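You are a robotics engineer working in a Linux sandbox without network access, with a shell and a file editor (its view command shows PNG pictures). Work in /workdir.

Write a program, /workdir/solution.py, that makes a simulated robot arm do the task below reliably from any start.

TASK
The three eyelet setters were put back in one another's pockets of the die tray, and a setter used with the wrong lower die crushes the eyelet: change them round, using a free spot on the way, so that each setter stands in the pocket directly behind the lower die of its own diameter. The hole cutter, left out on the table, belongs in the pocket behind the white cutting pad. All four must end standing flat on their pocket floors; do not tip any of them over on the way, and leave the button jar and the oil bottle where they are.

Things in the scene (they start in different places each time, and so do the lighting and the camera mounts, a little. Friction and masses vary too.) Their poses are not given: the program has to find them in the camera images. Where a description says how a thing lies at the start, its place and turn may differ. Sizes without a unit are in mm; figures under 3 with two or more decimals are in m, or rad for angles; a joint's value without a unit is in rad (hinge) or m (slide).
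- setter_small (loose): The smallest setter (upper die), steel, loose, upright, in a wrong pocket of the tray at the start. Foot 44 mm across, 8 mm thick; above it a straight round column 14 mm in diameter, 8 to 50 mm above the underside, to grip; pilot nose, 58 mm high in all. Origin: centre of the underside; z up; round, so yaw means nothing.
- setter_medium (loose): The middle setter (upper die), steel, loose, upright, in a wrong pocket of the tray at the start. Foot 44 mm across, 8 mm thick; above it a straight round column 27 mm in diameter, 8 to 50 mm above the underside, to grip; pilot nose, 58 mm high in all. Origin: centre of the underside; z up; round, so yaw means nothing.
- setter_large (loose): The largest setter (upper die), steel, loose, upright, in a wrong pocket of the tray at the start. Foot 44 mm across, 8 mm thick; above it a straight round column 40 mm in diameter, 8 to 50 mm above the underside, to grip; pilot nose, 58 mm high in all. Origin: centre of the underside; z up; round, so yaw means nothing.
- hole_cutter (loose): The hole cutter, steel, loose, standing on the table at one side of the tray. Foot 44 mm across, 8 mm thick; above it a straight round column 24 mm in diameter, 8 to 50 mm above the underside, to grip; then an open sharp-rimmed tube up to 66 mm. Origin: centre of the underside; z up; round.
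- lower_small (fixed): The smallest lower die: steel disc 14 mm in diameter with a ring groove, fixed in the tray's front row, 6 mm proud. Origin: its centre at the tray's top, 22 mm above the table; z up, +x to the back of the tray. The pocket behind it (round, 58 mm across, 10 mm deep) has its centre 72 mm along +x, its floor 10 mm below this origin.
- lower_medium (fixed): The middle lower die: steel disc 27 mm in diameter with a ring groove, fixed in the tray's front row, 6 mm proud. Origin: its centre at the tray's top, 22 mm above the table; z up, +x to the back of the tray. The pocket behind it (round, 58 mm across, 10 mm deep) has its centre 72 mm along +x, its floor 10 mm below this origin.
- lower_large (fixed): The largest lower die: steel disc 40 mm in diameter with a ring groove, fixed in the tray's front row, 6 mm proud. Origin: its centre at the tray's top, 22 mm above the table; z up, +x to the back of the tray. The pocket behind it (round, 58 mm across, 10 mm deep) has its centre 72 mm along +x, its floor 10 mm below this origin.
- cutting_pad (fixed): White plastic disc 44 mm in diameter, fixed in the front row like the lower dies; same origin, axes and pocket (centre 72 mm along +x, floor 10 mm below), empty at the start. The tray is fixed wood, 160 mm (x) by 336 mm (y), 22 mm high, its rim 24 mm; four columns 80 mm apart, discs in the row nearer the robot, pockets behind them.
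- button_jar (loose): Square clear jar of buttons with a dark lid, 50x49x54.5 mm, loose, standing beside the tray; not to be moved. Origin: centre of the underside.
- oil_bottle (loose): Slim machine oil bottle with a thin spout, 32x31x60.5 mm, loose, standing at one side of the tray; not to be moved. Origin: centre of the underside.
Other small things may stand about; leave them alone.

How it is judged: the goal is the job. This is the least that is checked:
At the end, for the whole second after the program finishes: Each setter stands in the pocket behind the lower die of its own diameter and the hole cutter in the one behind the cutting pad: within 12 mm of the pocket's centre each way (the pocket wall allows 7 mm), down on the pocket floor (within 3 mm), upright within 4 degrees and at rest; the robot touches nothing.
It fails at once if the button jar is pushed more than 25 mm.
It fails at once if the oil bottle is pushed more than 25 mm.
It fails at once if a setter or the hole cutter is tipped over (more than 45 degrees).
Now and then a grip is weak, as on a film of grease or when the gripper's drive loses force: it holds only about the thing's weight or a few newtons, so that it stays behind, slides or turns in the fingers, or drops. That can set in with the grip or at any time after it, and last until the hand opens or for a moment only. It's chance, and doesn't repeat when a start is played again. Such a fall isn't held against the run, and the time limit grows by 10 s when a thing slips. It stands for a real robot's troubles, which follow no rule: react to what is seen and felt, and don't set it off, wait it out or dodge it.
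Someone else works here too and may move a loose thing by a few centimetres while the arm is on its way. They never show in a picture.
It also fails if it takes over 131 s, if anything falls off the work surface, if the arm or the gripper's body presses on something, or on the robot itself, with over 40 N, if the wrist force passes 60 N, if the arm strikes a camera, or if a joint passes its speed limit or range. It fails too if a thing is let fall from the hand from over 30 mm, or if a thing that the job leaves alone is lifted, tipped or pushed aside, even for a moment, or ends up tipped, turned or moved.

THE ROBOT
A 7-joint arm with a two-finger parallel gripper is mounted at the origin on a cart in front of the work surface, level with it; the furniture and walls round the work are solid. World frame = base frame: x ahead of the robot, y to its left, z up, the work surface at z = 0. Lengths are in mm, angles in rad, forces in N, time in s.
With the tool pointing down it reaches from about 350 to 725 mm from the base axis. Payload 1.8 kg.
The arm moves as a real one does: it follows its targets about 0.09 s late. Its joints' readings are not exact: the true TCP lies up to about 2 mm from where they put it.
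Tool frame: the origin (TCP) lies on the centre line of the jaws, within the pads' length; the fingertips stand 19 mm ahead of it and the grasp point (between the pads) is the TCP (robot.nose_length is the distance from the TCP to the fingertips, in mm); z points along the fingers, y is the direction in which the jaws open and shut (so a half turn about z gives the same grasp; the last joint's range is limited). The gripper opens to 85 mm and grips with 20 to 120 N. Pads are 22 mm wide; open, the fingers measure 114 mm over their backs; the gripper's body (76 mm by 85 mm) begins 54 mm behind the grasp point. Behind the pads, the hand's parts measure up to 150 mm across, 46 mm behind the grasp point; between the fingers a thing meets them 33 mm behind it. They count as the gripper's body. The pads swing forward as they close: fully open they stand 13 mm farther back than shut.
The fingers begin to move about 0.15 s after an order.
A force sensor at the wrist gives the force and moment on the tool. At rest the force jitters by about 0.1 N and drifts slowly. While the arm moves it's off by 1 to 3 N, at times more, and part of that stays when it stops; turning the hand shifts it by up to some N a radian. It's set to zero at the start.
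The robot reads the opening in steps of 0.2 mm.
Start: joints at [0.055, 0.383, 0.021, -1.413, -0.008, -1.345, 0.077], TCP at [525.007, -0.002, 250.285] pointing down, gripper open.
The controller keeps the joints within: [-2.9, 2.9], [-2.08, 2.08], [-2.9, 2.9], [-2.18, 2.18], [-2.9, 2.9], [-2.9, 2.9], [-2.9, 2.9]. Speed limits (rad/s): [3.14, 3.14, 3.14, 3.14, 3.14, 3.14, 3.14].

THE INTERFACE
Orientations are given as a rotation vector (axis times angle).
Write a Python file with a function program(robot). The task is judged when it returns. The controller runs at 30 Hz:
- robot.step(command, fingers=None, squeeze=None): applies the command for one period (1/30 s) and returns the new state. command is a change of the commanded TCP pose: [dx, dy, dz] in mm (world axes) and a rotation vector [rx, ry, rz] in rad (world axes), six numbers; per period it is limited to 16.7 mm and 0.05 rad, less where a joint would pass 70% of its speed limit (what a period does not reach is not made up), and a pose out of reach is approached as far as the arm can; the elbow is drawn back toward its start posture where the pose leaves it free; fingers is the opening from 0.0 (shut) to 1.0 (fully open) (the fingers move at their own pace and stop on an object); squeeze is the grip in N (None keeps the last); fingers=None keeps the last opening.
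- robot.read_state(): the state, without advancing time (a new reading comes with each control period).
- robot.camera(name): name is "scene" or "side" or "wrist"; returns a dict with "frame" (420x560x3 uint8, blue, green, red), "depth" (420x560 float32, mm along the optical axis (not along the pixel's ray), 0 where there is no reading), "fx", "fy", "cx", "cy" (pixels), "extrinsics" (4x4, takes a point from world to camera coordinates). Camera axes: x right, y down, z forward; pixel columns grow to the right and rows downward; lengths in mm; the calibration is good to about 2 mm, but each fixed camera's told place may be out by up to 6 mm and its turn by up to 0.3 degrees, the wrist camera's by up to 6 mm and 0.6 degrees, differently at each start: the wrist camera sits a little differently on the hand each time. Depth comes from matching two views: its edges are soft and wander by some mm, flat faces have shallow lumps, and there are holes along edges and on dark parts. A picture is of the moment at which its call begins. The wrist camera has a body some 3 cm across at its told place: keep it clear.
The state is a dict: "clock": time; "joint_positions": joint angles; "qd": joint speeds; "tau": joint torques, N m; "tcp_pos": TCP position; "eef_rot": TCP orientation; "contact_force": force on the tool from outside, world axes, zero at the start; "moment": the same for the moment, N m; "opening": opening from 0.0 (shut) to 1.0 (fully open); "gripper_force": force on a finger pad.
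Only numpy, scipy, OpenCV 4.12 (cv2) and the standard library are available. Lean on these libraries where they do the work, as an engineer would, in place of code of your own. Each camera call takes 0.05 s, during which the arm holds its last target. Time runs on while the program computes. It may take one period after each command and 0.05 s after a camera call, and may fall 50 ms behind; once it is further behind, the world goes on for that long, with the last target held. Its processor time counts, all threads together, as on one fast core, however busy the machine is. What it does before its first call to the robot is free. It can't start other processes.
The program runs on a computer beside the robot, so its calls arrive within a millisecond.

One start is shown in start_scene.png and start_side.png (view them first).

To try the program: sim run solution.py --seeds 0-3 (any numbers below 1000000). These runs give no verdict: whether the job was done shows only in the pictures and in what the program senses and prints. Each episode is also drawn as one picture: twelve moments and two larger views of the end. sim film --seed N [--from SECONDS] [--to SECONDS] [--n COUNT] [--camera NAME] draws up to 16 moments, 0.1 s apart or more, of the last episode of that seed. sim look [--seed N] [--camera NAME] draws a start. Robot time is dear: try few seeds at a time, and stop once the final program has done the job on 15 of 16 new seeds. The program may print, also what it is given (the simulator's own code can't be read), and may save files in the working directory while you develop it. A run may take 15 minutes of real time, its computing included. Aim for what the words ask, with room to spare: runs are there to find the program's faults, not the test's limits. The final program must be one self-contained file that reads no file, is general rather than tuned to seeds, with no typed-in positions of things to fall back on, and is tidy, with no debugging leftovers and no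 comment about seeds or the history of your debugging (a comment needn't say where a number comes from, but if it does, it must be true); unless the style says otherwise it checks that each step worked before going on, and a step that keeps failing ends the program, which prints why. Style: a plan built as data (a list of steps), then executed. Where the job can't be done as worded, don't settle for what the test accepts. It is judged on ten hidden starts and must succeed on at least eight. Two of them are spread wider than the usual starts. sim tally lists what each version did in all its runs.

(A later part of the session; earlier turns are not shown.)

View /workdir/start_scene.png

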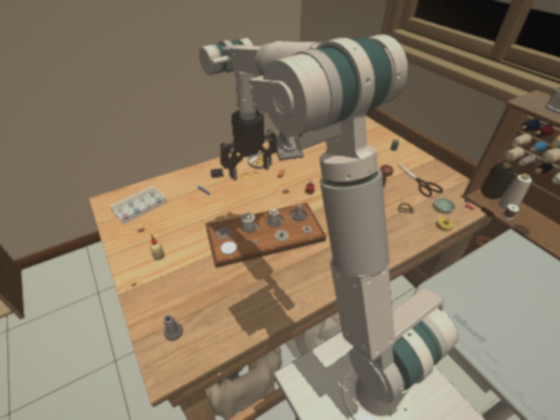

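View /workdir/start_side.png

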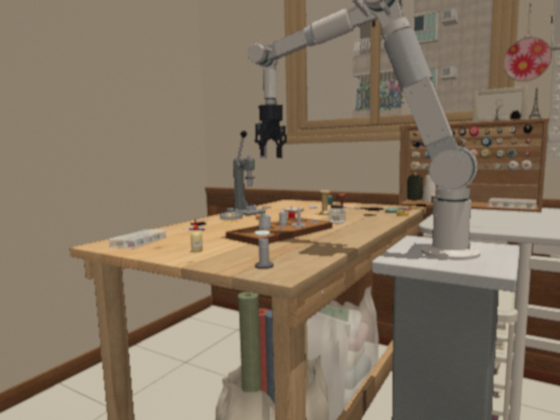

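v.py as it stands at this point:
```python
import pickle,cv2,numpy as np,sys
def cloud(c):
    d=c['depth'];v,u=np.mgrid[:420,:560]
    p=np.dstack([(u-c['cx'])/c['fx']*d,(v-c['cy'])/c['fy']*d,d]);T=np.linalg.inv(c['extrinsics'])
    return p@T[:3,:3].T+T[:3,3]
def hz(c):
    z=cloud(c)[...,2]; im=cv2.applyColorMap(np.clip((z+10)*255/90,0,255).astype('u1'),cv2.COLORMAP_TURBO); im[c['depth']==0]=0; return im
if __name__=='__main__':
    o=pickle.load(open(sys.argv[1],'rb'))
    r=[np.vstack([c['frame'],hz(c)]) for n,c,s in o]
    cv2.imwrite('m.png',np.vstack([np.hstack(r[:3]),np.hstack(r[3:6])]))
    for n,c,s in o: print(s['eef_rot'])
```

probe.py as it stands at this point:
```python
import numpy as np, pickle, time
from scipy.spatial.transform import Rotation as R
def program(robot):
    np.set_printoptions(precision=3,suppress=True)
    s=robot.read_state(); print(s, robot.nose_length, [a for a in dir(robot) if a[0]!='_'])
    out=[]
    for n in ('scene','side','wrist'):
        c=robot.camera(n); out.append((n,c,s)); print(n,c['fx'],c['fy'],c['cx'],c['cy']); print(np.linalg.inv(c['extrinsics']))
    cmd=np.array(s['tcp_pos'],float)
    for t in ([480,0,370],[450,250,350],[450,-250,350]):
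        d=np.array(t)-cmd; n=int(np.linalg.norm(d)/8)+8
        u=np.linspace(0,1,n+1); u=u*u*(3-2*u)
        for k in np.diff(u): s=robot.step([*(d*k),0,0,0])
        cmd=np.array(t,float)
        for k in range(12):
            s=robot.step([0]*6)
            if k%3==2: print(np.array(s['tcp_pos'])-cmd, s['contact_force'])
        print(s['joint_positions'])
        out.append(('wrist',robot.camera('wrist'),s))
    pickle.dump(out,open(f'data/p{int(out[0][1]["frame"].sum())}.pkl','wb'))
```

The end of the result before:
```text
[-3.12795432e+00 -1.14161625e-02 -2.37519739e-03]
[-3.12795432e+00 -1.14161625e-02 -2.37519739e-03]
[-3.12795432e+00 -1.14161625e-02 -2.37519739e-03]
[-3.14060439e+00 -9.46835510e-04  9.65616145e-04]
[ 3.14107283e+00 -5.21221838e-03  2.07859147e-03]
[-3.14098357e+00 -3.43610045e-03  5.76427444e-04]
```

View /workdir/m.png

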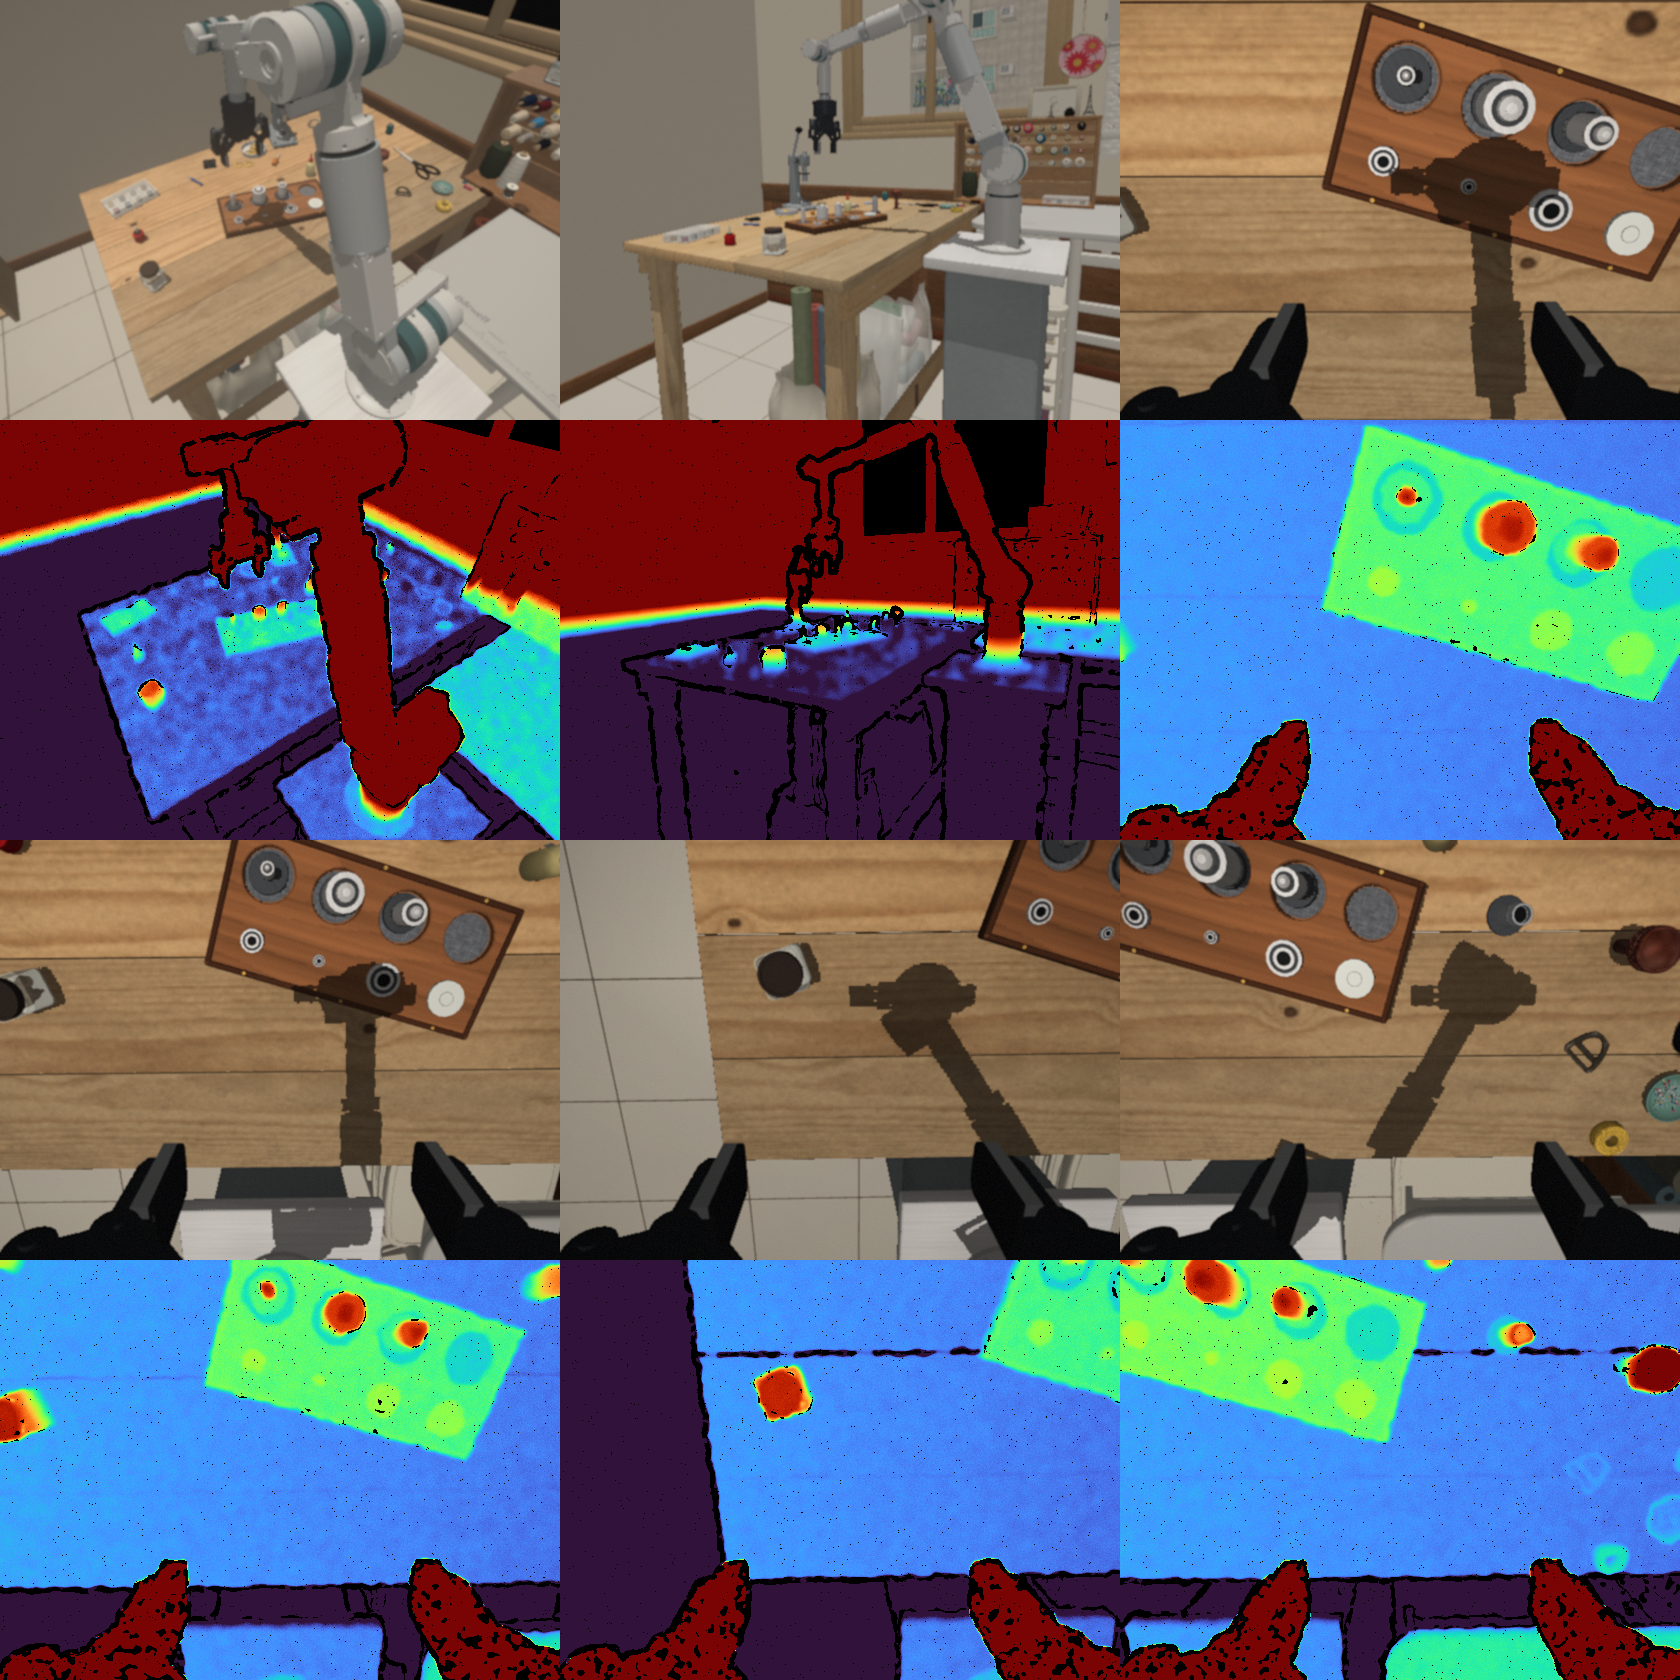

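```bash
cd /workdir; cat > a.py <<'E'
from v import *
import glob
np.set_printoptions(precision=4,suppress=True)
ims=[]
for f in sorted(glob.glob('data/p*.pkl')):
    o=pickle.load(open(f,'rb'))
    for i,(n,c,s) in enumerate(o[2:]):
        P=cloud(c);cam=np.linalg.inv(c['extrinsics'])[:3,3]
        p=P[(c['depth']>0)&(abs(P[...,2])<15)]
        A=np.c_[p[:,:2]-cam[:2],np.ones(len(p))];k=np.ones(len(p),bool)
        for t in (8,4,2.5,2.5):
            w=np.linalg.lstsq(A[k],p[k,2],rcond=None)[0];r=p[:,2]-A@w;k=abs(r)<t
        print(f,cam,w,r[k].std(), c['depth'][c['depth']>0].min())
        if i==0:
            P[...,2]-=(P[...,:2]-cam[:2])@w[:2]+w[2]
            ok=(c['depth']>0)&(P[...,2]<100);p=P[ok];col=c['frame'][ok]
            m=p[(p[:,2]>12)&(p[:,2]<30)&(abs(p[:,1])<260)]
            rect=cv2.minAreaRect(m[:,:2].astype('f4'));print(rect)
            im=np.zeros((300,560,3),'u1');h=np.zeros((300,560))
            ii=(700-p[:,0]).astype(int);jj=(280-p[:,1]).astype(int);k=(ii>=0)&(ii<300)&(jj>=0)&(jj<560)
            im[ii[k],jj[k]]=col[k];h[ii[k],jj[k]]=p[k,2]
            ims.append(np.hstack([im,cv2.applyColorMap(np.clip(h*7,0,255).astype('u1'),cv2.COLORMAP_TURBO)]))
cv2.imwrite('m.png',cv2.resize(np.vstack(ims),None,fx=1.5,fy=1.5))
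E
python3 a.py
```

View /workdir/m.png

```text
data/p85260434.pkl [607.6948  11.6083 373.6278] [ 0.0031 -0.0037  1.1732] 0.8383586520127914 84.97595
((461.53424072265625, 4.1846466064453125), (425.3626403808594, 511.7723083496094), 0.32224106788635254)
data/p85260434.pkl [561.1001  -0.7453 494.7056] [ 0.0034 -0.0041  1.1809] 0.9784170653057112 84.63455
data/p85260434.pkl [532.1884 247.7165 474.7539] [ 0.0028 -0.0025  1.2101] 0.947600352691006 84.68266
data/p85260434.pkl [ 532.3846 -250.7971  473.9731] [ 0.0033 -0.0056  1.1266] 0.9569282607008402 84.44005
data/p87834591.pkl [607.702   11.6083 373.62  ] [0.0004 0.0038 0.3601] 0.8425016388036528 82.5861
((391.3326416015625, -4.2232666015625), (348.2001037597656, 538.9268188476562), 16.066131591796875)
data/p87834591.pkl [561.1091  -0.7428 494.6989] [ 0.0007  0.0032 -0.3894] 0.9789444348816525 81.99282
data/p87834591.pkl [532.1976 247.719  474.747 ] [-0.0002  0.0051 -0.3207] 0.9546699765443853 82.25712
data/p87834591.pkl [ 532.3938 -250.7946  473.9663] [ 0.0006  0.002  -0.3255] 0.9695820235645849 81.80937
data/p89670138.pkl [607.7016  11.6095 373.613 ] [0.0008 0.0098 5.7376] 0.8338538443303383 82.21258
((422.16632080078125, -36.608062744140625), (491.6829833984375, 435.5108947753906), 73.90408325195312)
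data/p89670138.pkl [561.1101  -0.742  494.6894] [0.0013 0.0094 6.5578] 0.9725559409799912 82.25758
data/p89670138.pkl [532.1986 247.7194 474.7377] [0.0005 0.0112 6.4306] 0.950441883363083 82.47408
data/p89670138.pkl [ 532.3944 -250.7937  473.9569] [0.001  0.008  6.3536] 0.9579312622239025 82.16051
```

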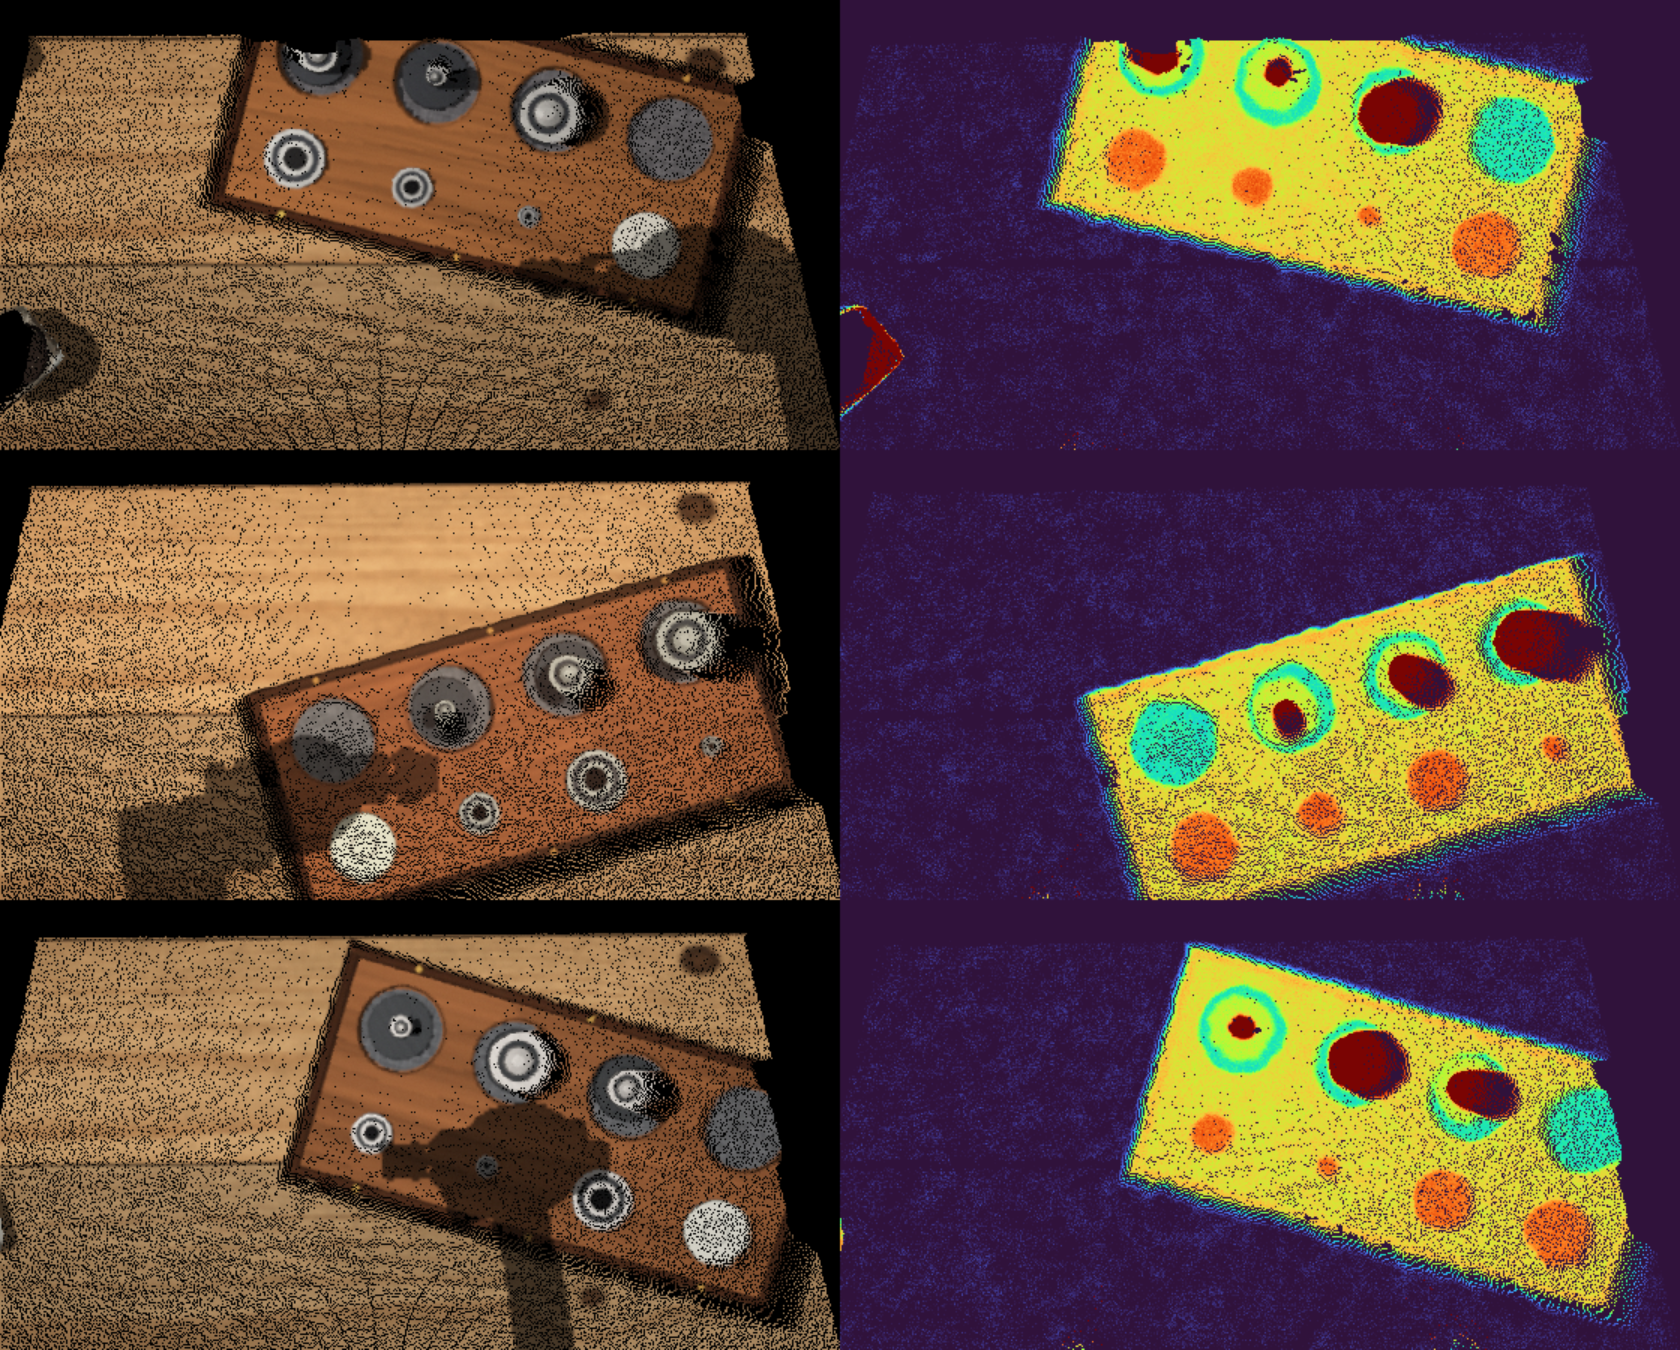

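```bash
cd /workdir; cat > part1.py <<'E'
"""Sort three eyelet setters and a hole cutter into their pockets of the die tray.

The wrist camera surveys the table and is calibrated on the table top and the
lower dies. The moves are then planned as a list of steps and executed.
Lengths are in mm, angles in rad, forces in N, time in s.
"""
from collections import namedtuple

import cv2
import numpy as np
from scipy import ndimage, sparse
from scipy.optimize import least_squares, linear_sum_assignment
from scipy.sparse.csgraph import dijkstra
from scipy.spatial.transform import Rotation

cv2.setNumThreads(1)

# A piece: radii of column and nose, height, grip height above its underside,
# and the diameter of the disc that it belongs behind.
Shape = namedtuple("Shape", "radius nose height grip disc")
CUTTER = "hole cutter"
SHAPES = {
    "small setter": Shape(7.0, 3.5, 58.0, 33.0, 14.0),
    "medium setter": Shape(13.5, 6.5, 58.0, 33.0, 27.0),
    "large setter": Shape(20.0, 10.0, 58.0, 33.0, 40.0),
    CUTTER: Shape(12.0, 8.0, 66.0, 38.0, 44.0),
}
FOOT_RADIUS, FOOT_TOP, COLUMN_TOP = 22.0, 8.0, 50.0

# The tray, in its own frame: origin in the middle of the row of discs.
COLUMNS = (-120.0, -40.0, 40.0, 120.0)
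TRAY_CENTRE_X, TRAY_HALF = 36.0, (80.0, 168.0)
POCKET_X, POCKET_RADIUS = 72.0, 29.0
POCKET_FLOOR, TRAY_TOP, RIM_TOP, DISC_TOP = 12.0, 22.0, 24.0, 28.0

PERIOD = 1 / 30
STROKE = 85.0
UP = np.array([0.0, 0.0, 1.0])

# Top-down maps cover the arm's reach.
CELL = 4.0
MAP_ORIGIN, MAP_SHAPE = np.array([200.0, -700.0]), (160, 350)
MAP_XY = MAP_ORIGIN + CELL * np.moveaxis(np.indices(MAP_SHAPE), 0, -1)


class Retry(Exception):
    """An attempt went wrong, but may be made again."""


class Failure(Exception):
    """The job cannot go on."""


def norm(v):
    return np.linalg.norm(v, axis=-1)


def turn2(angle):
    c, s = np.cos(angle), np.sin(angle)
    return np.array([[c, -s], [s, c]])


def pointing_down(yaw):
    return Rotation.from_euler("xz", [np.pi, yaw])


def turn_onto(a, b):
    """The smallest rotation that takes direction a to direction b."""
    return Rotation.align_vectors([b], [a])[0]


def cell_of(xy):
    cells = np.rint((np.asarray(xy)[..., :2] - MAP_ORIGIN) / CELL).astype(int)
    return tuple(np.clip(cells, 0, np.array(MAP_SHAPE) - 1).T)


# ---------------------------------------------------------------- motion

class Arm:
    """Smooth Cartesian moves on top of the incremental interface."""

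    def __init__(self, robot):
        self.robot = robot
        self.pos, self.rot = self.measured()

    def read(self, key):
        return np.array(self.robot.read_state()[key], float)

    def measured(self):
        return self.read("tcp_pos"), Rotation.from_rotvec(self.read("eef_rot"))

    def command(self, pos, rot):
        self.robot.step(np.r_[pos - self.pos, (rot * self.rot.inv()).as_rotvec()])
        self.pos, self.rot = np.array(pos, float), rot

    def wait(self, seconds):
        """Hold still; returns the mean force on the tool."""
        forces = []
        for _ in range(round(seconds / PERIOD)):
            self.command(self.pos, self.rot)
            forces.append(self.read("contact_force"))
        return np.mean(forces, axis=0)

    def follow(self, path, rot=None, speed=300.0, guard=None):
        """Run along a polyline, turning to rot; guard is called every period."""
        path = np.vstack([self.pos, path])
        along = np.r_[0, np.cumsum(norm(np.diff(path, axis=0)) + 1e-9)]
        start = self.rot
        turn = np.zeros(3) if rot is None else (rot * start.inv()).as_rotvec()
        periods = int(max(along[-1] / speed, norm(turn) / 1.2) / PERIOD) + 1
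        pace = np.convolve(np.ones(periods), np.hanning(12)[1:-1])
        for share in np.cumsum(pace) / pace.sum():
            pos = np.array([np.interp(share * along[-1], along, c) for c in path.T])
            self.command(pos, Rotation.from_rotvec(share * turn) * start)
            if guard:
                guard()

    def settle(self):
        """Let the arm catch up, then take out the error that it is left with."""
        goal, rot = self.pos, self.rot
        self.wait(0.2)
        for _ in range(3):
            pos, actual = self.measured()
            if norm(goal - pos) < 0.8 and (rot * actual.inv()).magnitude() < 0.008:
                return
            self.pos, self.rot = pos, actual
            self.follow(goal, rot)
            self.wait(0.15)

    def jaws(self, width, squeeze=None):
        """Order an opening and wait for the fingers to stop; returns their gap."""
        self.robot.step(np.zeros(6), fingers=min(width / STROKE, 1.0), squeeze=squeeze)
        self.wait(0.2)
        for _ in range(25):
            before = self.gap()
            self.wait(0.1)
            if abs(self.gap() - before) < 0.3:
                break
        return self.gap()

    def gap(self):
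        return STROKE * float(self.read("opening"))


# ---------------------------------------------------------------- camera

class View:
    """One wrist picture, placed with the camera's present calibration."""

    def __init__(self, camera, shot):
        self.camera, self.frame, self.depth = camera, shot["frame"], shot["depth"]
        self.focal = np.array([shot["fx"], shot["fy"]])
        self.centre = np.array([shot["cx"], shot["cy"]])
        self.tool = np.linalg.inv(camera.told_mount @ shot["extrinsics"])

    @property
    def pose(self):
        return self.tool @ self.camera.mount

    def cloud(self, stride=2):
        """World points and their colours, without the smear along depth edges."""
        depth = cv2.medianBlur(self.depth, 3)
        jump = cv2.morphologyEx(depth, cv2.MORPH_GRADIENT, np.ones((3, 3), np.uint8))
        good = (depth > 0) & (jump < 0.02 * depth)
        rows, cols = (stride * i for i in np.nonzero(good[::stride, ::stride]))
        z = depth[rows, cols, None]
        local = np.c_[(np.c_[cols, rows] - self.centre) / self.focal * z, z]
        return local @ self.pose[:3, :3].T + self.pose[:3, 3], self.frame[rows, cols]

    def project(self, points):
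        local = (points - self.pose[:3, 3]) @ self.pose[:3, :3]
        return (local[..., :2] / local[..., 2:] * self.focal + self.centre).astype(np.float32)

    def covers(self, points):
        pixels = self.project(points)
        return bool(np.all((pixels >= 0) & (pixels < self.depth.shape[::-1])))


class WristCamera:
    """Takes views and keeps the corrected pose of the camera on the hand."""

    def __init__(self, arm):
        self.robot = arm.robot
        tool = np.eye(4)
        pos, rot = arm.measured()
        tool[:3, :3], tool[:3, 3] = rot.as_matrix(), pos
        self.told_mount = np.linalg.inv(self.robot.camera("wrist")["extrinsics"] @ tool)
        self.mount = self.told_mount.copy()

    def look(self):
        return View(self, self.robot.camera("wrist"))

    def level(self, view):
        """Correct the mount's tilt and height so that the table lies at z = 0."""
        pose = view.pose
        points = view.cloud(4)[0]
        terms = np.c_[points[:, :2] - pose[:2, 3], np.ones(len(points))]
        plane = np.array([0, 0, np.median(points[abs(points[:, 2]) < 13, 2])])
        for band in (8, 4, 2.5):
            near = abs(points[:, 2] - terms @ plane) < band
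            if near.sum() < 500:
                raise Failure("the wrist camera does not see the table top")
            plane = np.linalg.lstsq(terms[near], points[near, 2], rcond=None)[0]
        pose[:3, :3] = turn_onto([-plane[0], -plane[1], 1], UP).as_matrix() @ pose[:3, :3]
        pose[2, 3] -= plane[2]
        self.mount = np.linalg.inv(view.tool) @ pose

    def shifted(self, x, y, yaw):
        """The mount, moved across and turned about the tool axis."""
        shift = np.eye(4)
        shift[:2, :2], shift[:2, 3] = turn2(yaw), (x, y)
        return shift @ self.mount


def height_map(view):
    """Highest point per cell, the hand left out; NaN where nothing is seen."""
    points = view.cloud()[0]
    points = points[points[:, 2] < view.tool[2, 3] - 30]
    heights = np.full(MAP_SHAPE, -np.inf)
    np.maximum.at(heights, cell_of(points), points[:, 2])
    return np.where(np.isfinite(heights), heights, np.nan)


def warmth(bgr):
    """Near zero for steel and white, large for wood, whatever the brightness."""
    bgr = np.asarray(bgr, np.float32)
    return (bgr[..., 2] - bgr[..., 0]) / (bgr[..., 2] + bgr[..., 0] + 10)


# ---------------------------------------------------------------- tray

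Sighting = namedtuple("Sighting", "column tool ray diameter contrast")


class Tray:
    """The tray's pose on the table."""

    def __init__(self, x, y, yaw):
        self.origin, self.yaw = np.array([x, y]), yaw

    def point(self, x, y, z):
        return np.r_[self.origin + turn2(self.yaw) @ (x, y), z]

    def pocket(self, column):
        return self.point(POCKET_X, COLUMNS[column], POCKET_FLOOR)

    def disc(self, column):
        return self.point(0, COLUMNS[column], (TRAY_TOP + DISC_TOP) / 2)

    def contains(self, xy, margin=0.0):
        local = (xy - self.origin) @ turn2(self.yaw) - (TRAY_CENTRE_X, 0)
        return np.all(abs(local) < np.add(TRAY_HALF, margin), axis=-1)

    def heights(self, xy, disc_radius=FOOT_RADIUS):
        """Height of the empty tray, or of the table round it."""
        local = (xy - self.origin) @ turn2(self.yaw)
        heights = np.where(self.contains(xy), TRAY_TOP, 0.0)
        for y in COLUMNS:
            heights[norm(local - (POCKET_X, y)) < POCKET_RADIUS] = POCKET_FLOOR
            heights[norm(local - (0, y)) < disc_radius] = DISC_TOP
        return heights


def find_tray(heights):
    """Rough tray pose: its relief matched against the height map at every yaw."""
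    known = (abs(heights - 10) < 25).astype(np.float32)
    relief = np.where(known > 0, heights, 0).astype(np.float32)
    half = 50
    known, relief = np.pad(known, half), np.pad(relief, half)
    window = CELL * (np.moveaxis(np.indices((2 * half + 1,) * 2), 0, -1) - half)

    def match(yaw):
        offset = turn2(yaw) @ (-TRAY_CENTRE_X, 0)
        model = Tray(*offset, yaw).heights(window, 15.0).astype(np.float32)
        gain = (2 * cv2.matchTemplate(relief, model, cv2.TM_CCORR)
                - cv2.matchTemplate(known, model ** 2, cv2.TM_CCORR)) / np.sum(model ** 2)
        cell = np.unravel_index(gain.argmax(), gain.shape)
        return gain[cell], *(MAP_XY[cell] + offset), yaw

    coarse = max(map(match, np.arange(-1.4, 1.41, 0.1)))[-1]
    gain, *pose = max(map(match, coarse + np.arange(-0.06, 0.061, 0.015)))
    if gain < 0.6:
        raise Failure("the tray is not in sight")
    return Tray(*pose)


def sight_disc(view, tray, column):
    """Measure a disc of the front row against the wood; None unless it is seen whole."""
    scale, half = 0.5, 68
    offsets = scale * (np.moveaxis(np.indices((2 * half + 1,) * 2), 0, -1) - half)
    expected = tray.disc(column)
    grid = expected + np.pad(offsets, ((0, 0), (0, 0), (0, 1)))
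    ring = abs(norm(offsets) - 30) < 1
    if not view.covers(grid[ring]):
        return None
    patch = cv2.remap(view.frame, view.project(grid), None, cv2.INTER_LINEAR)
    warm = warmth(patch)
    mask = (warm < 0.6 * np.median(warm[ring])).astype(np.uint8)
    for outline in cv2.findContours(mask, cv2.RETR_EXTERNAL, cv2.CHAIN_APPROX_NONE)[0]:
        if len(outline) < 45:
            continue
        (col, row), axes, _ = cv2.fitEllipse(outline)
        shift = scale * (np.array([row, col]) - half)
        diameter = scale * min(axes)
        radii = scale * norm(outline[:, 0] - (col, row))
        if norm(shift) < 12 and diameter < 50 and radii.std() < 1.0:
            face = patch[norm(offsets - shift) < 0.4 * diameter].mean(axis=1)
            ray = (expected + np.r_[shift, 0] - view.pose[:3, 3]) @ view.pose[:3, :3]
            return Sighting(column, view.tool, ray, diameter, face.std() / face.mean())
    return None


def adjust(camera, tray, sightings):
    """Fit the tray's pose and the camera's mount together to the discs seen."""
    columns = [s.column for s in sightings]
    tools = np.array([s.tool for s in sightings])
    rays = np.array([s.ray for s in sightings])

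    def residuals(p):
        poses = tools @ camera.shifted(*p[3:])
        eyes, lines = poses[:, :3, 3], np.einsum("nij,nj->ni", poses[:, :3, :3], rays)
        discs = np.array([Tray(*p[:3]).disc(c) for c in range(len(COLUMNS))])[columns]
        seen = eyes + lines * (discs - eyes)[:, 2:] / lines[:, 2:]
        return ((seen - discs)[:, :2] * (300 / norm(rays)[:, None]) ** 2).ravel()

    fit = least_squares(residuals, [*tray.origin, tray.yaw, 0, 0, 0], loss="soft_l1",
                        x_scale=[1, 1, 0.005, 1, 1, 0.005])
    camera.mount = camera.shifted(*fit.x[3:])
    return Tray(*fit.x[:3])
E
cat part1.py > probe.py; cat >> probe.py <<'E'

import pickle,time
def program(robot):
    np.set_printoptions(precision=3,suppress=True)
    arm=Arm(robot); cam=WristCamera(arm); log=[]
    def look(tag):
        s=robot.read_state();c=robot.camera('wrist'); log.append((tag,c,s)); return View(cam,c)
    views=[look('start')]; cam.level(views[0])
    for az in (0.5,0,-0.5):
        arm.follow(np.r_[turn2(az)@(590,0),330],pointing_down(az)); arm.wait(0.3); views.append(look('survey')); print(arm.measured()[0]-arm.pos,arm.read('joint_positions'))
    t=time.process_time()
    H=np.fmin.reduce([height_map(v) for v in views]); tray=find_tray(H); print(tray.origin,tray.yaw,time.process_time()-t)
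    yaw=tray.yaw+np.pi/2*np.sign(np.arctan2(tray.origin[1],tray.origin[0])-tray.yaw)
    for y in (tray.yaw,yaw):
        arm.follow(tray.point(20,0,250),pointing_down(y)); arm.settle(); views.append(look('cal'))
    cam.level(views[-1])
    S=[s for v in views for c in range(4) if (s:=sight_disc(v,tray,c))]
    for s in S: print(s.column,s.tool[:3,3],round(s.diameter,1),round(s.contrast,2))
    tray=adjust(cam,tray,S); print(tray.origin,tray.yaw,(cam.mount-cam.told_mount)[:3,3],arm.read('clock'))
    lab,n=ndimage.label((H>45)&(H<85))
    for i in range(1,n+1):
        xy=MAP_XY[lab==i].mean(0); print(xy,(lab==i).sum(),H[lab==i].max())
        if (lab==i).sum()<5 or not 340<norm(xy)<700 or ((lab==i).sum()>70 and not tray.contains(xy)): continue
        arm.follow(np.r_[xy,150],pointing_down(yaw)); arm.settle(); v=look('hover')
        arm.follow(np.r_[xy,105]); arm.settle(); v=look('hover2')
        if tray.contains(xy):
            arm.follow(np.r_[xy,46],speed=100); arm.settle(); v=look('low')
        arm.follow(np.r_[xy,150])
    pickle.dump((log,cam.told_mount,cam.mount,(*tray.origin,tray.yaw)),open(f'data/q{int(log[0][1]["frame"].sum())}.pkl','wb'))
E
time sim run probe.py --seeds 0-1; ls -ltr data
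```

```text
seed 0: ran (36.97 s, 0.18 s of it while the program computed)
  peaks (forces smoothed over 0.04 s; joint_speed as a share of its limit): {'wrist_N': 3.86, 'joint_speed': 0.37}
  printed:
    [-0.594 -6.995  1.271] [ 0.44   0.489  0.218 -1.027 -0.115 -1.637  0.133]
    [-0.498 -5.231  0.755] [ 0.036  0.523  0.043 -0.979 -0.032 -1.642  0.076]
    [ 0.264 -5.503  0.591] [-0.418  0.547 -0.041 -0.947  0.006 -1.651  0.051]
    [509.452 -85.878] -0.2849999999999989 0.3434544399999999
    0 [525.658   6.856 249.626] 44.1 0.04
    1 [525.658   6.856 249.626] 40.2 0.63
    2 [525.658   6.856 249.626] 14.8 0.29
    3 [525.658   6.856 249.626] 27.5 0.46
    2 [516.89  276.398 331.513] 14.9 0.2
    3 [516.89  276.398 331.513] 27.9 0.4
    0 [589.735  -4.998 330.892] 44.6 0.03
    1 [589.735  -4.998 330.892] 40.9 0.5
    2 [589.735  -4.998 330.892] 14.7 0.21
    3 [589.735  -4.998 330.892] 28.0 0.38
    0 [ 519.388 -286.495  330.492] 44.8 0.03
    1 [ 519.388 -286.495  330.492] 40.9 0.49
    2 [ 519.388 -286.495  330.492] 14.8 0.2
    3 [ 519.388 -286.495  330.492] 28.1 0.38
    0 [528.148 -92.03  249.943] 44.3 0.03
    1 [528.148 -92.03  249.943] 40.4 0.71
    2 [528.148 -92.03  249.943] 14.6 0.25
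    3 [528.148 -92.03  249.943] 27.6 0.44
    0 [529.575 -91.379 249.526] 44.5 0.03
    1 [529.575 -91.379 249.526] 40.5 0.75
    2 [529.575 -91.379 249.526] 14.5 0.27
    [513.449 -84.033] -0.288214515942013 [ 2.857 -0.034  5.731] 11.1333
    [485.578 302.789] 109 67.15651015259965
    [ 509.9 -502.8] 80 84.98167458403668
    [ 504. -528.] 1 74.51075065541863
    [ 540.762 -370.857] 21 62.64825239457548
    [ 571.459 -143.135] 37 68.45322570681952
    [590.452 -72.839] 62 69.84890304631881
    [ 622.14  -289.674] 43 84.81117114395965
    [612.  12.] 1 60.88348655787564
    [616.   4.] 1 47.80199733911746
    [656. 292.] 1 50.96900199018171
seed 1: ran (43.12 s, 0.22 s of it while the program computed)
  peaks (forces smoothed over 0.04 s; joint_speed as a share of its limit): {'wrist_N': 3.25, 'joint_speed': 0.37}
  printed:
    [-0.597 -6.997  1.27 ] [ 0.44   0.489  0.218 -1.027 -0.115 -1.637  0.133]
    [-0.499 -5.229  0.754] [ 0.036  0.523  0.043 -0.979 -0.032 -1.642  0.076]
    [ 0.259 -5.506  0.595] [-0.418  0.547 -0.041 -0.947  0.006 -1.651  0.051]
    [469.452 -82.122] 0.2850000000000016 0.33543093600000007
    0 [525.659   6.856 249.623] 14.1 0.24
    1 [525.659   6.856 249.623] 40.6 0.42
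    2 [525.659   6.856 249.623] 27.4 0.37
    3 [525.659   6.856 249.623] 44.7 0.09
    1 [516.889 276.399 331.513] 40.9 0.4
    2 [516.889 276.399 331.513] 27.6 0.31
    0 [589.736  -4.999 330.892] 13.9 0.18
    1 [589.736  -4.999 330.892] 40.7 0.39
    2 [589.736  -4.999 330.892] 27.6 0.33
    3 [589.736  -4.999 330.892] 44.9 0.03
    0 [ 519.387 -286.496  330.492] 14.5 0.36
    1 [ 519.387 -286.496  330.492] 40.6 0.62
    2 [ 519.387 -286.496  330.492] 27.6 0.36
    0 [489.194 -76.927 250.461] 14.0 0.22
    1 [489.194 -76.927 250.461] 40.6 0.43
    2 [489.194 -76.927 250.461] 27.3 0.45
    3 [489.194 -76.927 250.461] 44.4 0.32
    1 [488.822 -76.988 250.551] 40.3 0.44
    2 [488.822 -76.988 250.551] 27.1 0.51
    3 [488.822 -76.988 250.551] 44.5 0.33
    [472.002 -83.269] 0.27045995830725883 [ 3.277  3.865 -0.021] 10.3
    [422.182 370.182] 22 63.055373971722474
    [ 446.047 -318.551] 127 65.54100803776555
    [ 512.348 -500.13 ] 92 84.96518008311432
    [525.6 -19.2] 5 64.19385971764393
    [ 550.783 -103.13 ] 23 68.77024443513898
    [ 572.32  -177.653] 75 69.65275528431476
    [ 612.4 -276.3] 40 76.75407201563712
    [650.667 338.667] 3 51.70104163974861
seed 0 drawn, picture: /workdir/pics/film_5_0.png
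seed 1 drawn, picture: /workdir/pics/film_5_1.png
2 run
total 85264
-rw-r--r-- 1 agent agent  9882708 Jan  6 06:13 p89670138.pkl
-rw-r--r-- 1 agent agent  9882708 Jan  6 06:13 p87834591.pkl
-rw-r--r-- 1 agent agent  9882708 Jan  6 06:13 p85260434.pkl
-rw-r--r-- 1 agent agent 26356564 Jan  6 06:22 q73088678.pkl
-rw-r--r-- 1 agent agent 31298284 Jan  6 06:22 q84323486.pkl

real	1m28.987s
user	0m0.053s
sys	0m0.015s
```

```bash
cd /workdir; cat > b.py <<'E'
from v import *
log,told,mount,tr=pickle.load(open('data/q84323486.pkl','rb'))
for i,(t,c,s) in enumerate(log): print(i,t,np.round(s['tcp_pos']))
sel=[l for l in log if l[0] in('hover','hover2','low')]
sel=[sel[i] for i in (0,1,2,4,7,10)]
r=[np.vstack([c['frame'],hz(c)]) for n,c,s in sel]
cv2.imwrite('m.png',np.vstack([np.hstack(r[:3]),np.hstack(r[3:6])]))
E
python3 b.py
```

View /workdir/m.png

```text
0 start [526.   7. 250.]
1 survey [517. 276. 332.]
2 survey [590.  -5. 331.]
3 survey [ 519. -286.  330.]
4 cal [489. -77. 250.]
5 cal [489. -77. 251.]
6 hover [423. 370. 150.]
7 hover2 [423. 371. 106.]
8 hover [525. -20. 151.]
9 hover2 [526. -19. 106.]
10 low [525. -19.  46.]
11 hover [ 551. -104.  151.]
12 hover2 [ 551. -102.  106.]
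13 low [ 551. -103.   46.]
14 hover [ 573. -176.  151.]
15 hover2 [ 572. -177.  105.]
16 low [ 572. -177.   46.]
17 hover [ 614. -275.  151.]
18 hover2 [ 612. -277.  106.]
```

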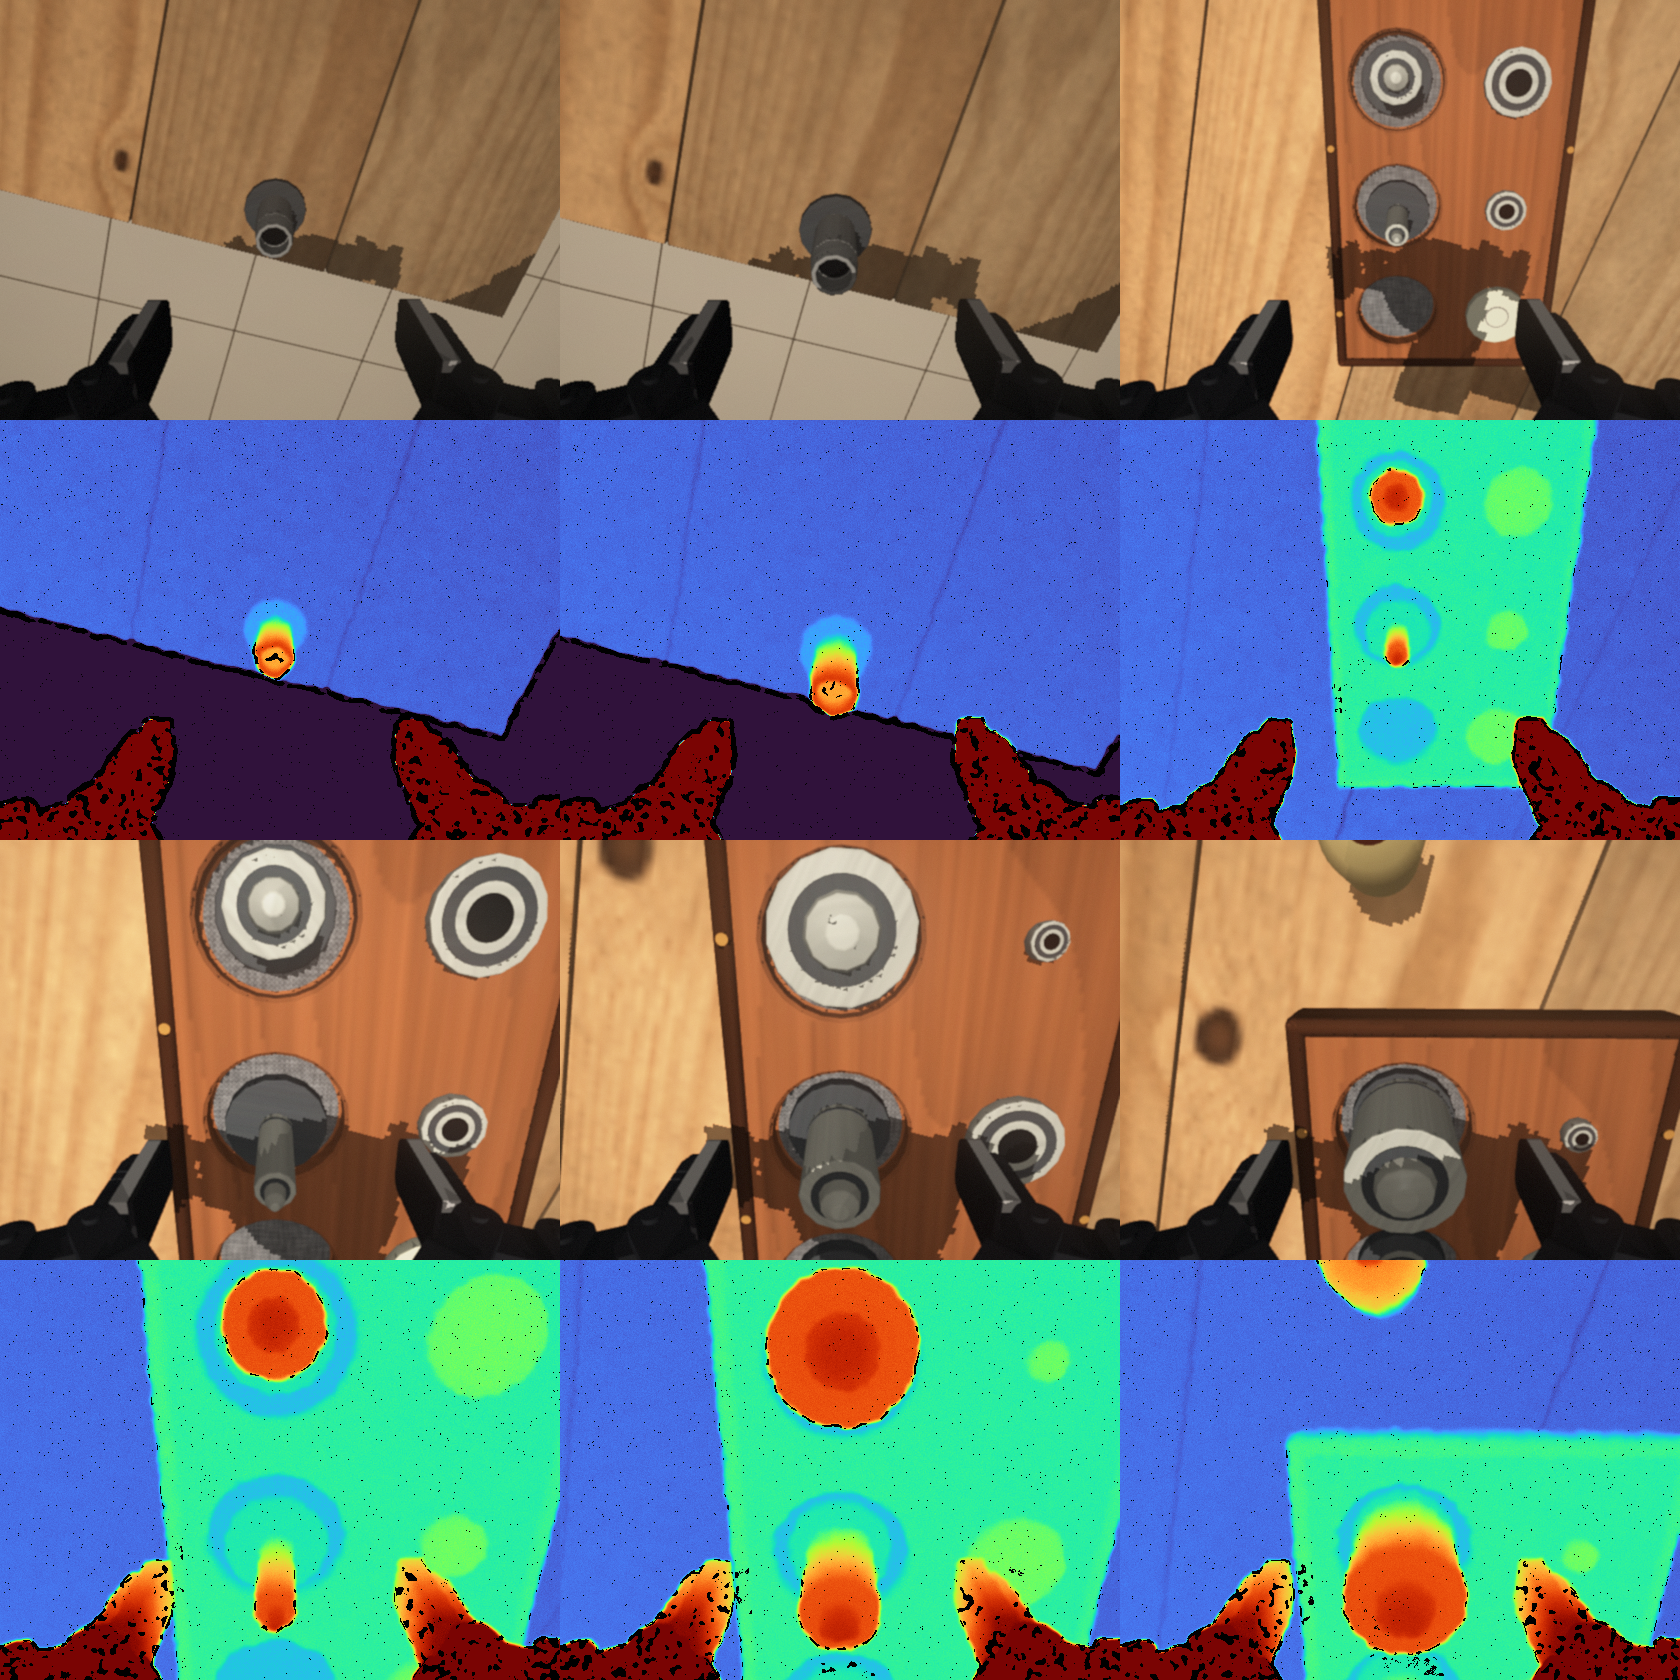

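```bash
cd /workdir; python3 - <<'E'
s=open('part1.py').read()
s=s.replace('''        jump = cv2.morphologyEx(depth, cv2.MORPH_GRADIENT, np.ones((3, 3), np.uint8))
        good = (depth > 0) & (jump < 0.02 * depth)''','''        jump = cv2.morphologyEx(depth, cv2.MORPH_GRADIENT, np.ones((3, 3), np.uint8))
        good = (depth > 0) & (jump < 0.04 * depth)''')
s=s.replace("Shape(12.0, 8.0, 66.0","Shape(12.0, 10.0, 66.0")
open('part1.py','w').write(s)
E
cat > part2.py <<'E'


# ---------------------------------------------------------------- pieces

# Centre of the underside and direction of the axis.
Pose = namedtuple("Pose", "base axis")


def lean(axis):
    return np.arccos(min(abs(axis[2]), 1.0))


def about_axis(points, pose):
    """Distance of points from the piece's axis and their height along it."""
    rel = points - pose.base
    height = rel @ pose.axis
    return norm(rel - height[:, None] * pose.axis), height


def surface_distance(points, shape, pose):
    """Signed distance from the piece: foot, column and nose."""
    radius, height = about_axis(points, pose)
    out = radius - np.array([[FOOT_RADIUS], [shape.radius], [shape.nose]])
    over = height - np.array([[FOOT_TOP], [COLUMN_TOP], [shape.height]])
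    return np.min(np.hypot(out.clip(0), over.clip(0)) + np.maximum(out, over).clip(max=0), axis=0)


def fit_piece(points, shape, pose, bands, leaning=True):
    """Fit a piece to the points within ever narrower bands round its surface.

    Returns the pose and the share of the points round the column that lie on it.
    """
    def pose_of(p):
        axis = np.r_[p[3:] / 30, 1.0] if leaning else UP
        axis = axis / norm(axis)
        return Pose(p[:3] - 30 * axis, axis)

    points = points[norm(points - (pose.base + 30 * pose.axis)) < 70]
    for band in bands:
        height = about_axis(points, pose)[1]
        near = points[(abs(surface_distance(points, shape, pose)) < band) & (height > 5)]
        if band > 3:
            near = near[about_axis(near, pose)[1] > 18]
        if len(near) < 15:
            return pose, 0.0
        near = near[::len(near) // 500 + 1]
        start = np.r_[pose.base + 30 * pose.axis, 30 * pose.axis[:2] / pose.axis[2]]
        pose = pose_of(least_squares(lambda p: surface_distance(near, shape, pose_of(p)),
                                     start[:5 if leaning else 3], loss="soft_l1",
                                     f_scale=0.7, ftol=1e-3, max_nfev=12).x)
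    radius, height = about_axis(points, pose)
    column = points[(radius < 30) & (height > 20) & (height < shape.height + 20)]
    if len(column) < 15:
        return pose, 0.0
    return pose, np.mean(abs(surface_distance(column, shape, pose)) < 2.5)
E
cat > c.py <<'E'
exec(open('part1.py').read()+open('part2.py').read())
import pickle,time,glob
np.set_printoptions(precision=2,suppress=True)
class C: pass
ims=[]
for f in ['data/q84323486.pkl']:
  log,told,mount,tr=pickle.load(open(f,'rb'))
  cam=C();cam.told_mount=told;cam.mount=mount;tray=Tray(*tr)
  print([tray.pocket(i) for i in range(4)])
  for i,(t,c,s) in enumerate(log):
    if t not in('hover','hover2','low'): continue
    v=View(cam,c);P,col=v.cloud();xy=s['tcp_pos'][:2]
    k=(norm(P[:,:2]-xy)<38)&(P[:,2]<90);P=P[k]
    res=[]
    for n,sh in SHAPES.items():
        t0=time.time();p,q=fit_piece(P,sh,Pose(np.r_[xy,12*tray.contains(xy)],UP),(15,5,2));res.append((q,n,p,time.time()-t0))
    q,n,p,dt=max(res);print(t,n,p.base,np.degrees(p.axis[:2]),np.array([r[0] for r in res]),round(dt,3),np.median(warmth(col[k][P[:,2]>35])))
    if t=='low' or i in(7,6):
        im=np.zeros((640,300,3),'u1');r,h=about_axis(P,p)
        im[::40]=60;im[:,::40]=60
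        im[(600-8*h).astype(int).clip(0,639),(8*r).astype(int).clip(0,299)]=255;ims.append(im)
  v=View(cam,log[4][1]);P=v.cloud()[0];L=(P[:,:2]-tray.origin)@turn2(tray.yaw);k=(P[:,2]>16)&(P[:,2]<30)&tray.contains(P[:,:2],20);print(np.percentile(L[k],[.2,99.8],axis=0))
cv2.imwrite('m.png',np.hstack(ims))
E
python3 c.py
```

View /workdir/m.png

```text
[array([ 573.45, -179.67,   12.  ]), array([ 552.07, -102.58,   12.  ]), array([530.7 , -25.49,  12.  ]), array([509.32,  51.61,  12.  ])]
hover hole cutter [428.46 370.65   0.56] [ 0.2  -1.48] [0.63 0.66 0.58 0.87] 0.011 0.07462686
hover2 hole cutter [428.17 370.83   0.97] [ 0.53 -1.32] [0.56 0.67 0.57 0.91] 0.017 0.06122449
hover small setter [529.85 -21.99  12.71] [-0.34 -0.11] [1.   0.94 0.84 0.89] 0.024 0.071428575
hover2 small setter [530.11 -21.71  12.94] [0.07 0.1 ] [1.   0.97 0.84 0.94] 0.018 0.0650647
low small setter [530.28 -21.48  13.28] [ 0.16 -0.5 ] [1.   0.95 0.88 0.92] 0.023 0.06311048
hover medium setter [ 553.55 -104.48   12.87] [0.09 0.23] [0.79 1.   0.85 0.76] 0.016 0.06527415
hover2 medium setter [ 552.91 -104.44   13.12] [-0.15 -0.36] [0.68 1.   0.88 0.64] 0.018 0.064599484
low medium setter [ 553.42 -104.15   13.48] [ 0.02 -0.4 ] [0.67 1.   0.93 0.73] 0.022 0.06403941
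hover large setter [ 574.82 -182.88   13.02] [-0.29  0.21] [0.45 0.67 0.99 0.65] 0.016 0.06596306
hover2 large setter [ 574.67 -183.47   13.3 ] [-0.11  0.37] [0.46 0.68 1.   0.65] 0.017 0.06426735
low large setter [ 574.98 -183.36   13.58] [-0.32  0.38] [0.47 0.71 1.   0.65] 0.022 0.06361323
hover hole cutter [ 618.23 -292.68    5.43] [-7.47 13.11] [0.   0.77 0.7  0.89] 0.022 0.30097088
hover2 medium setter [ 613.49 -284.42    4.28] [-1.57  2.19] [0.   0.77 0.69 0.44] 0.023 0.29961088
[[ -41.07 -169.21]
 [ 119.2   169.43]]
```

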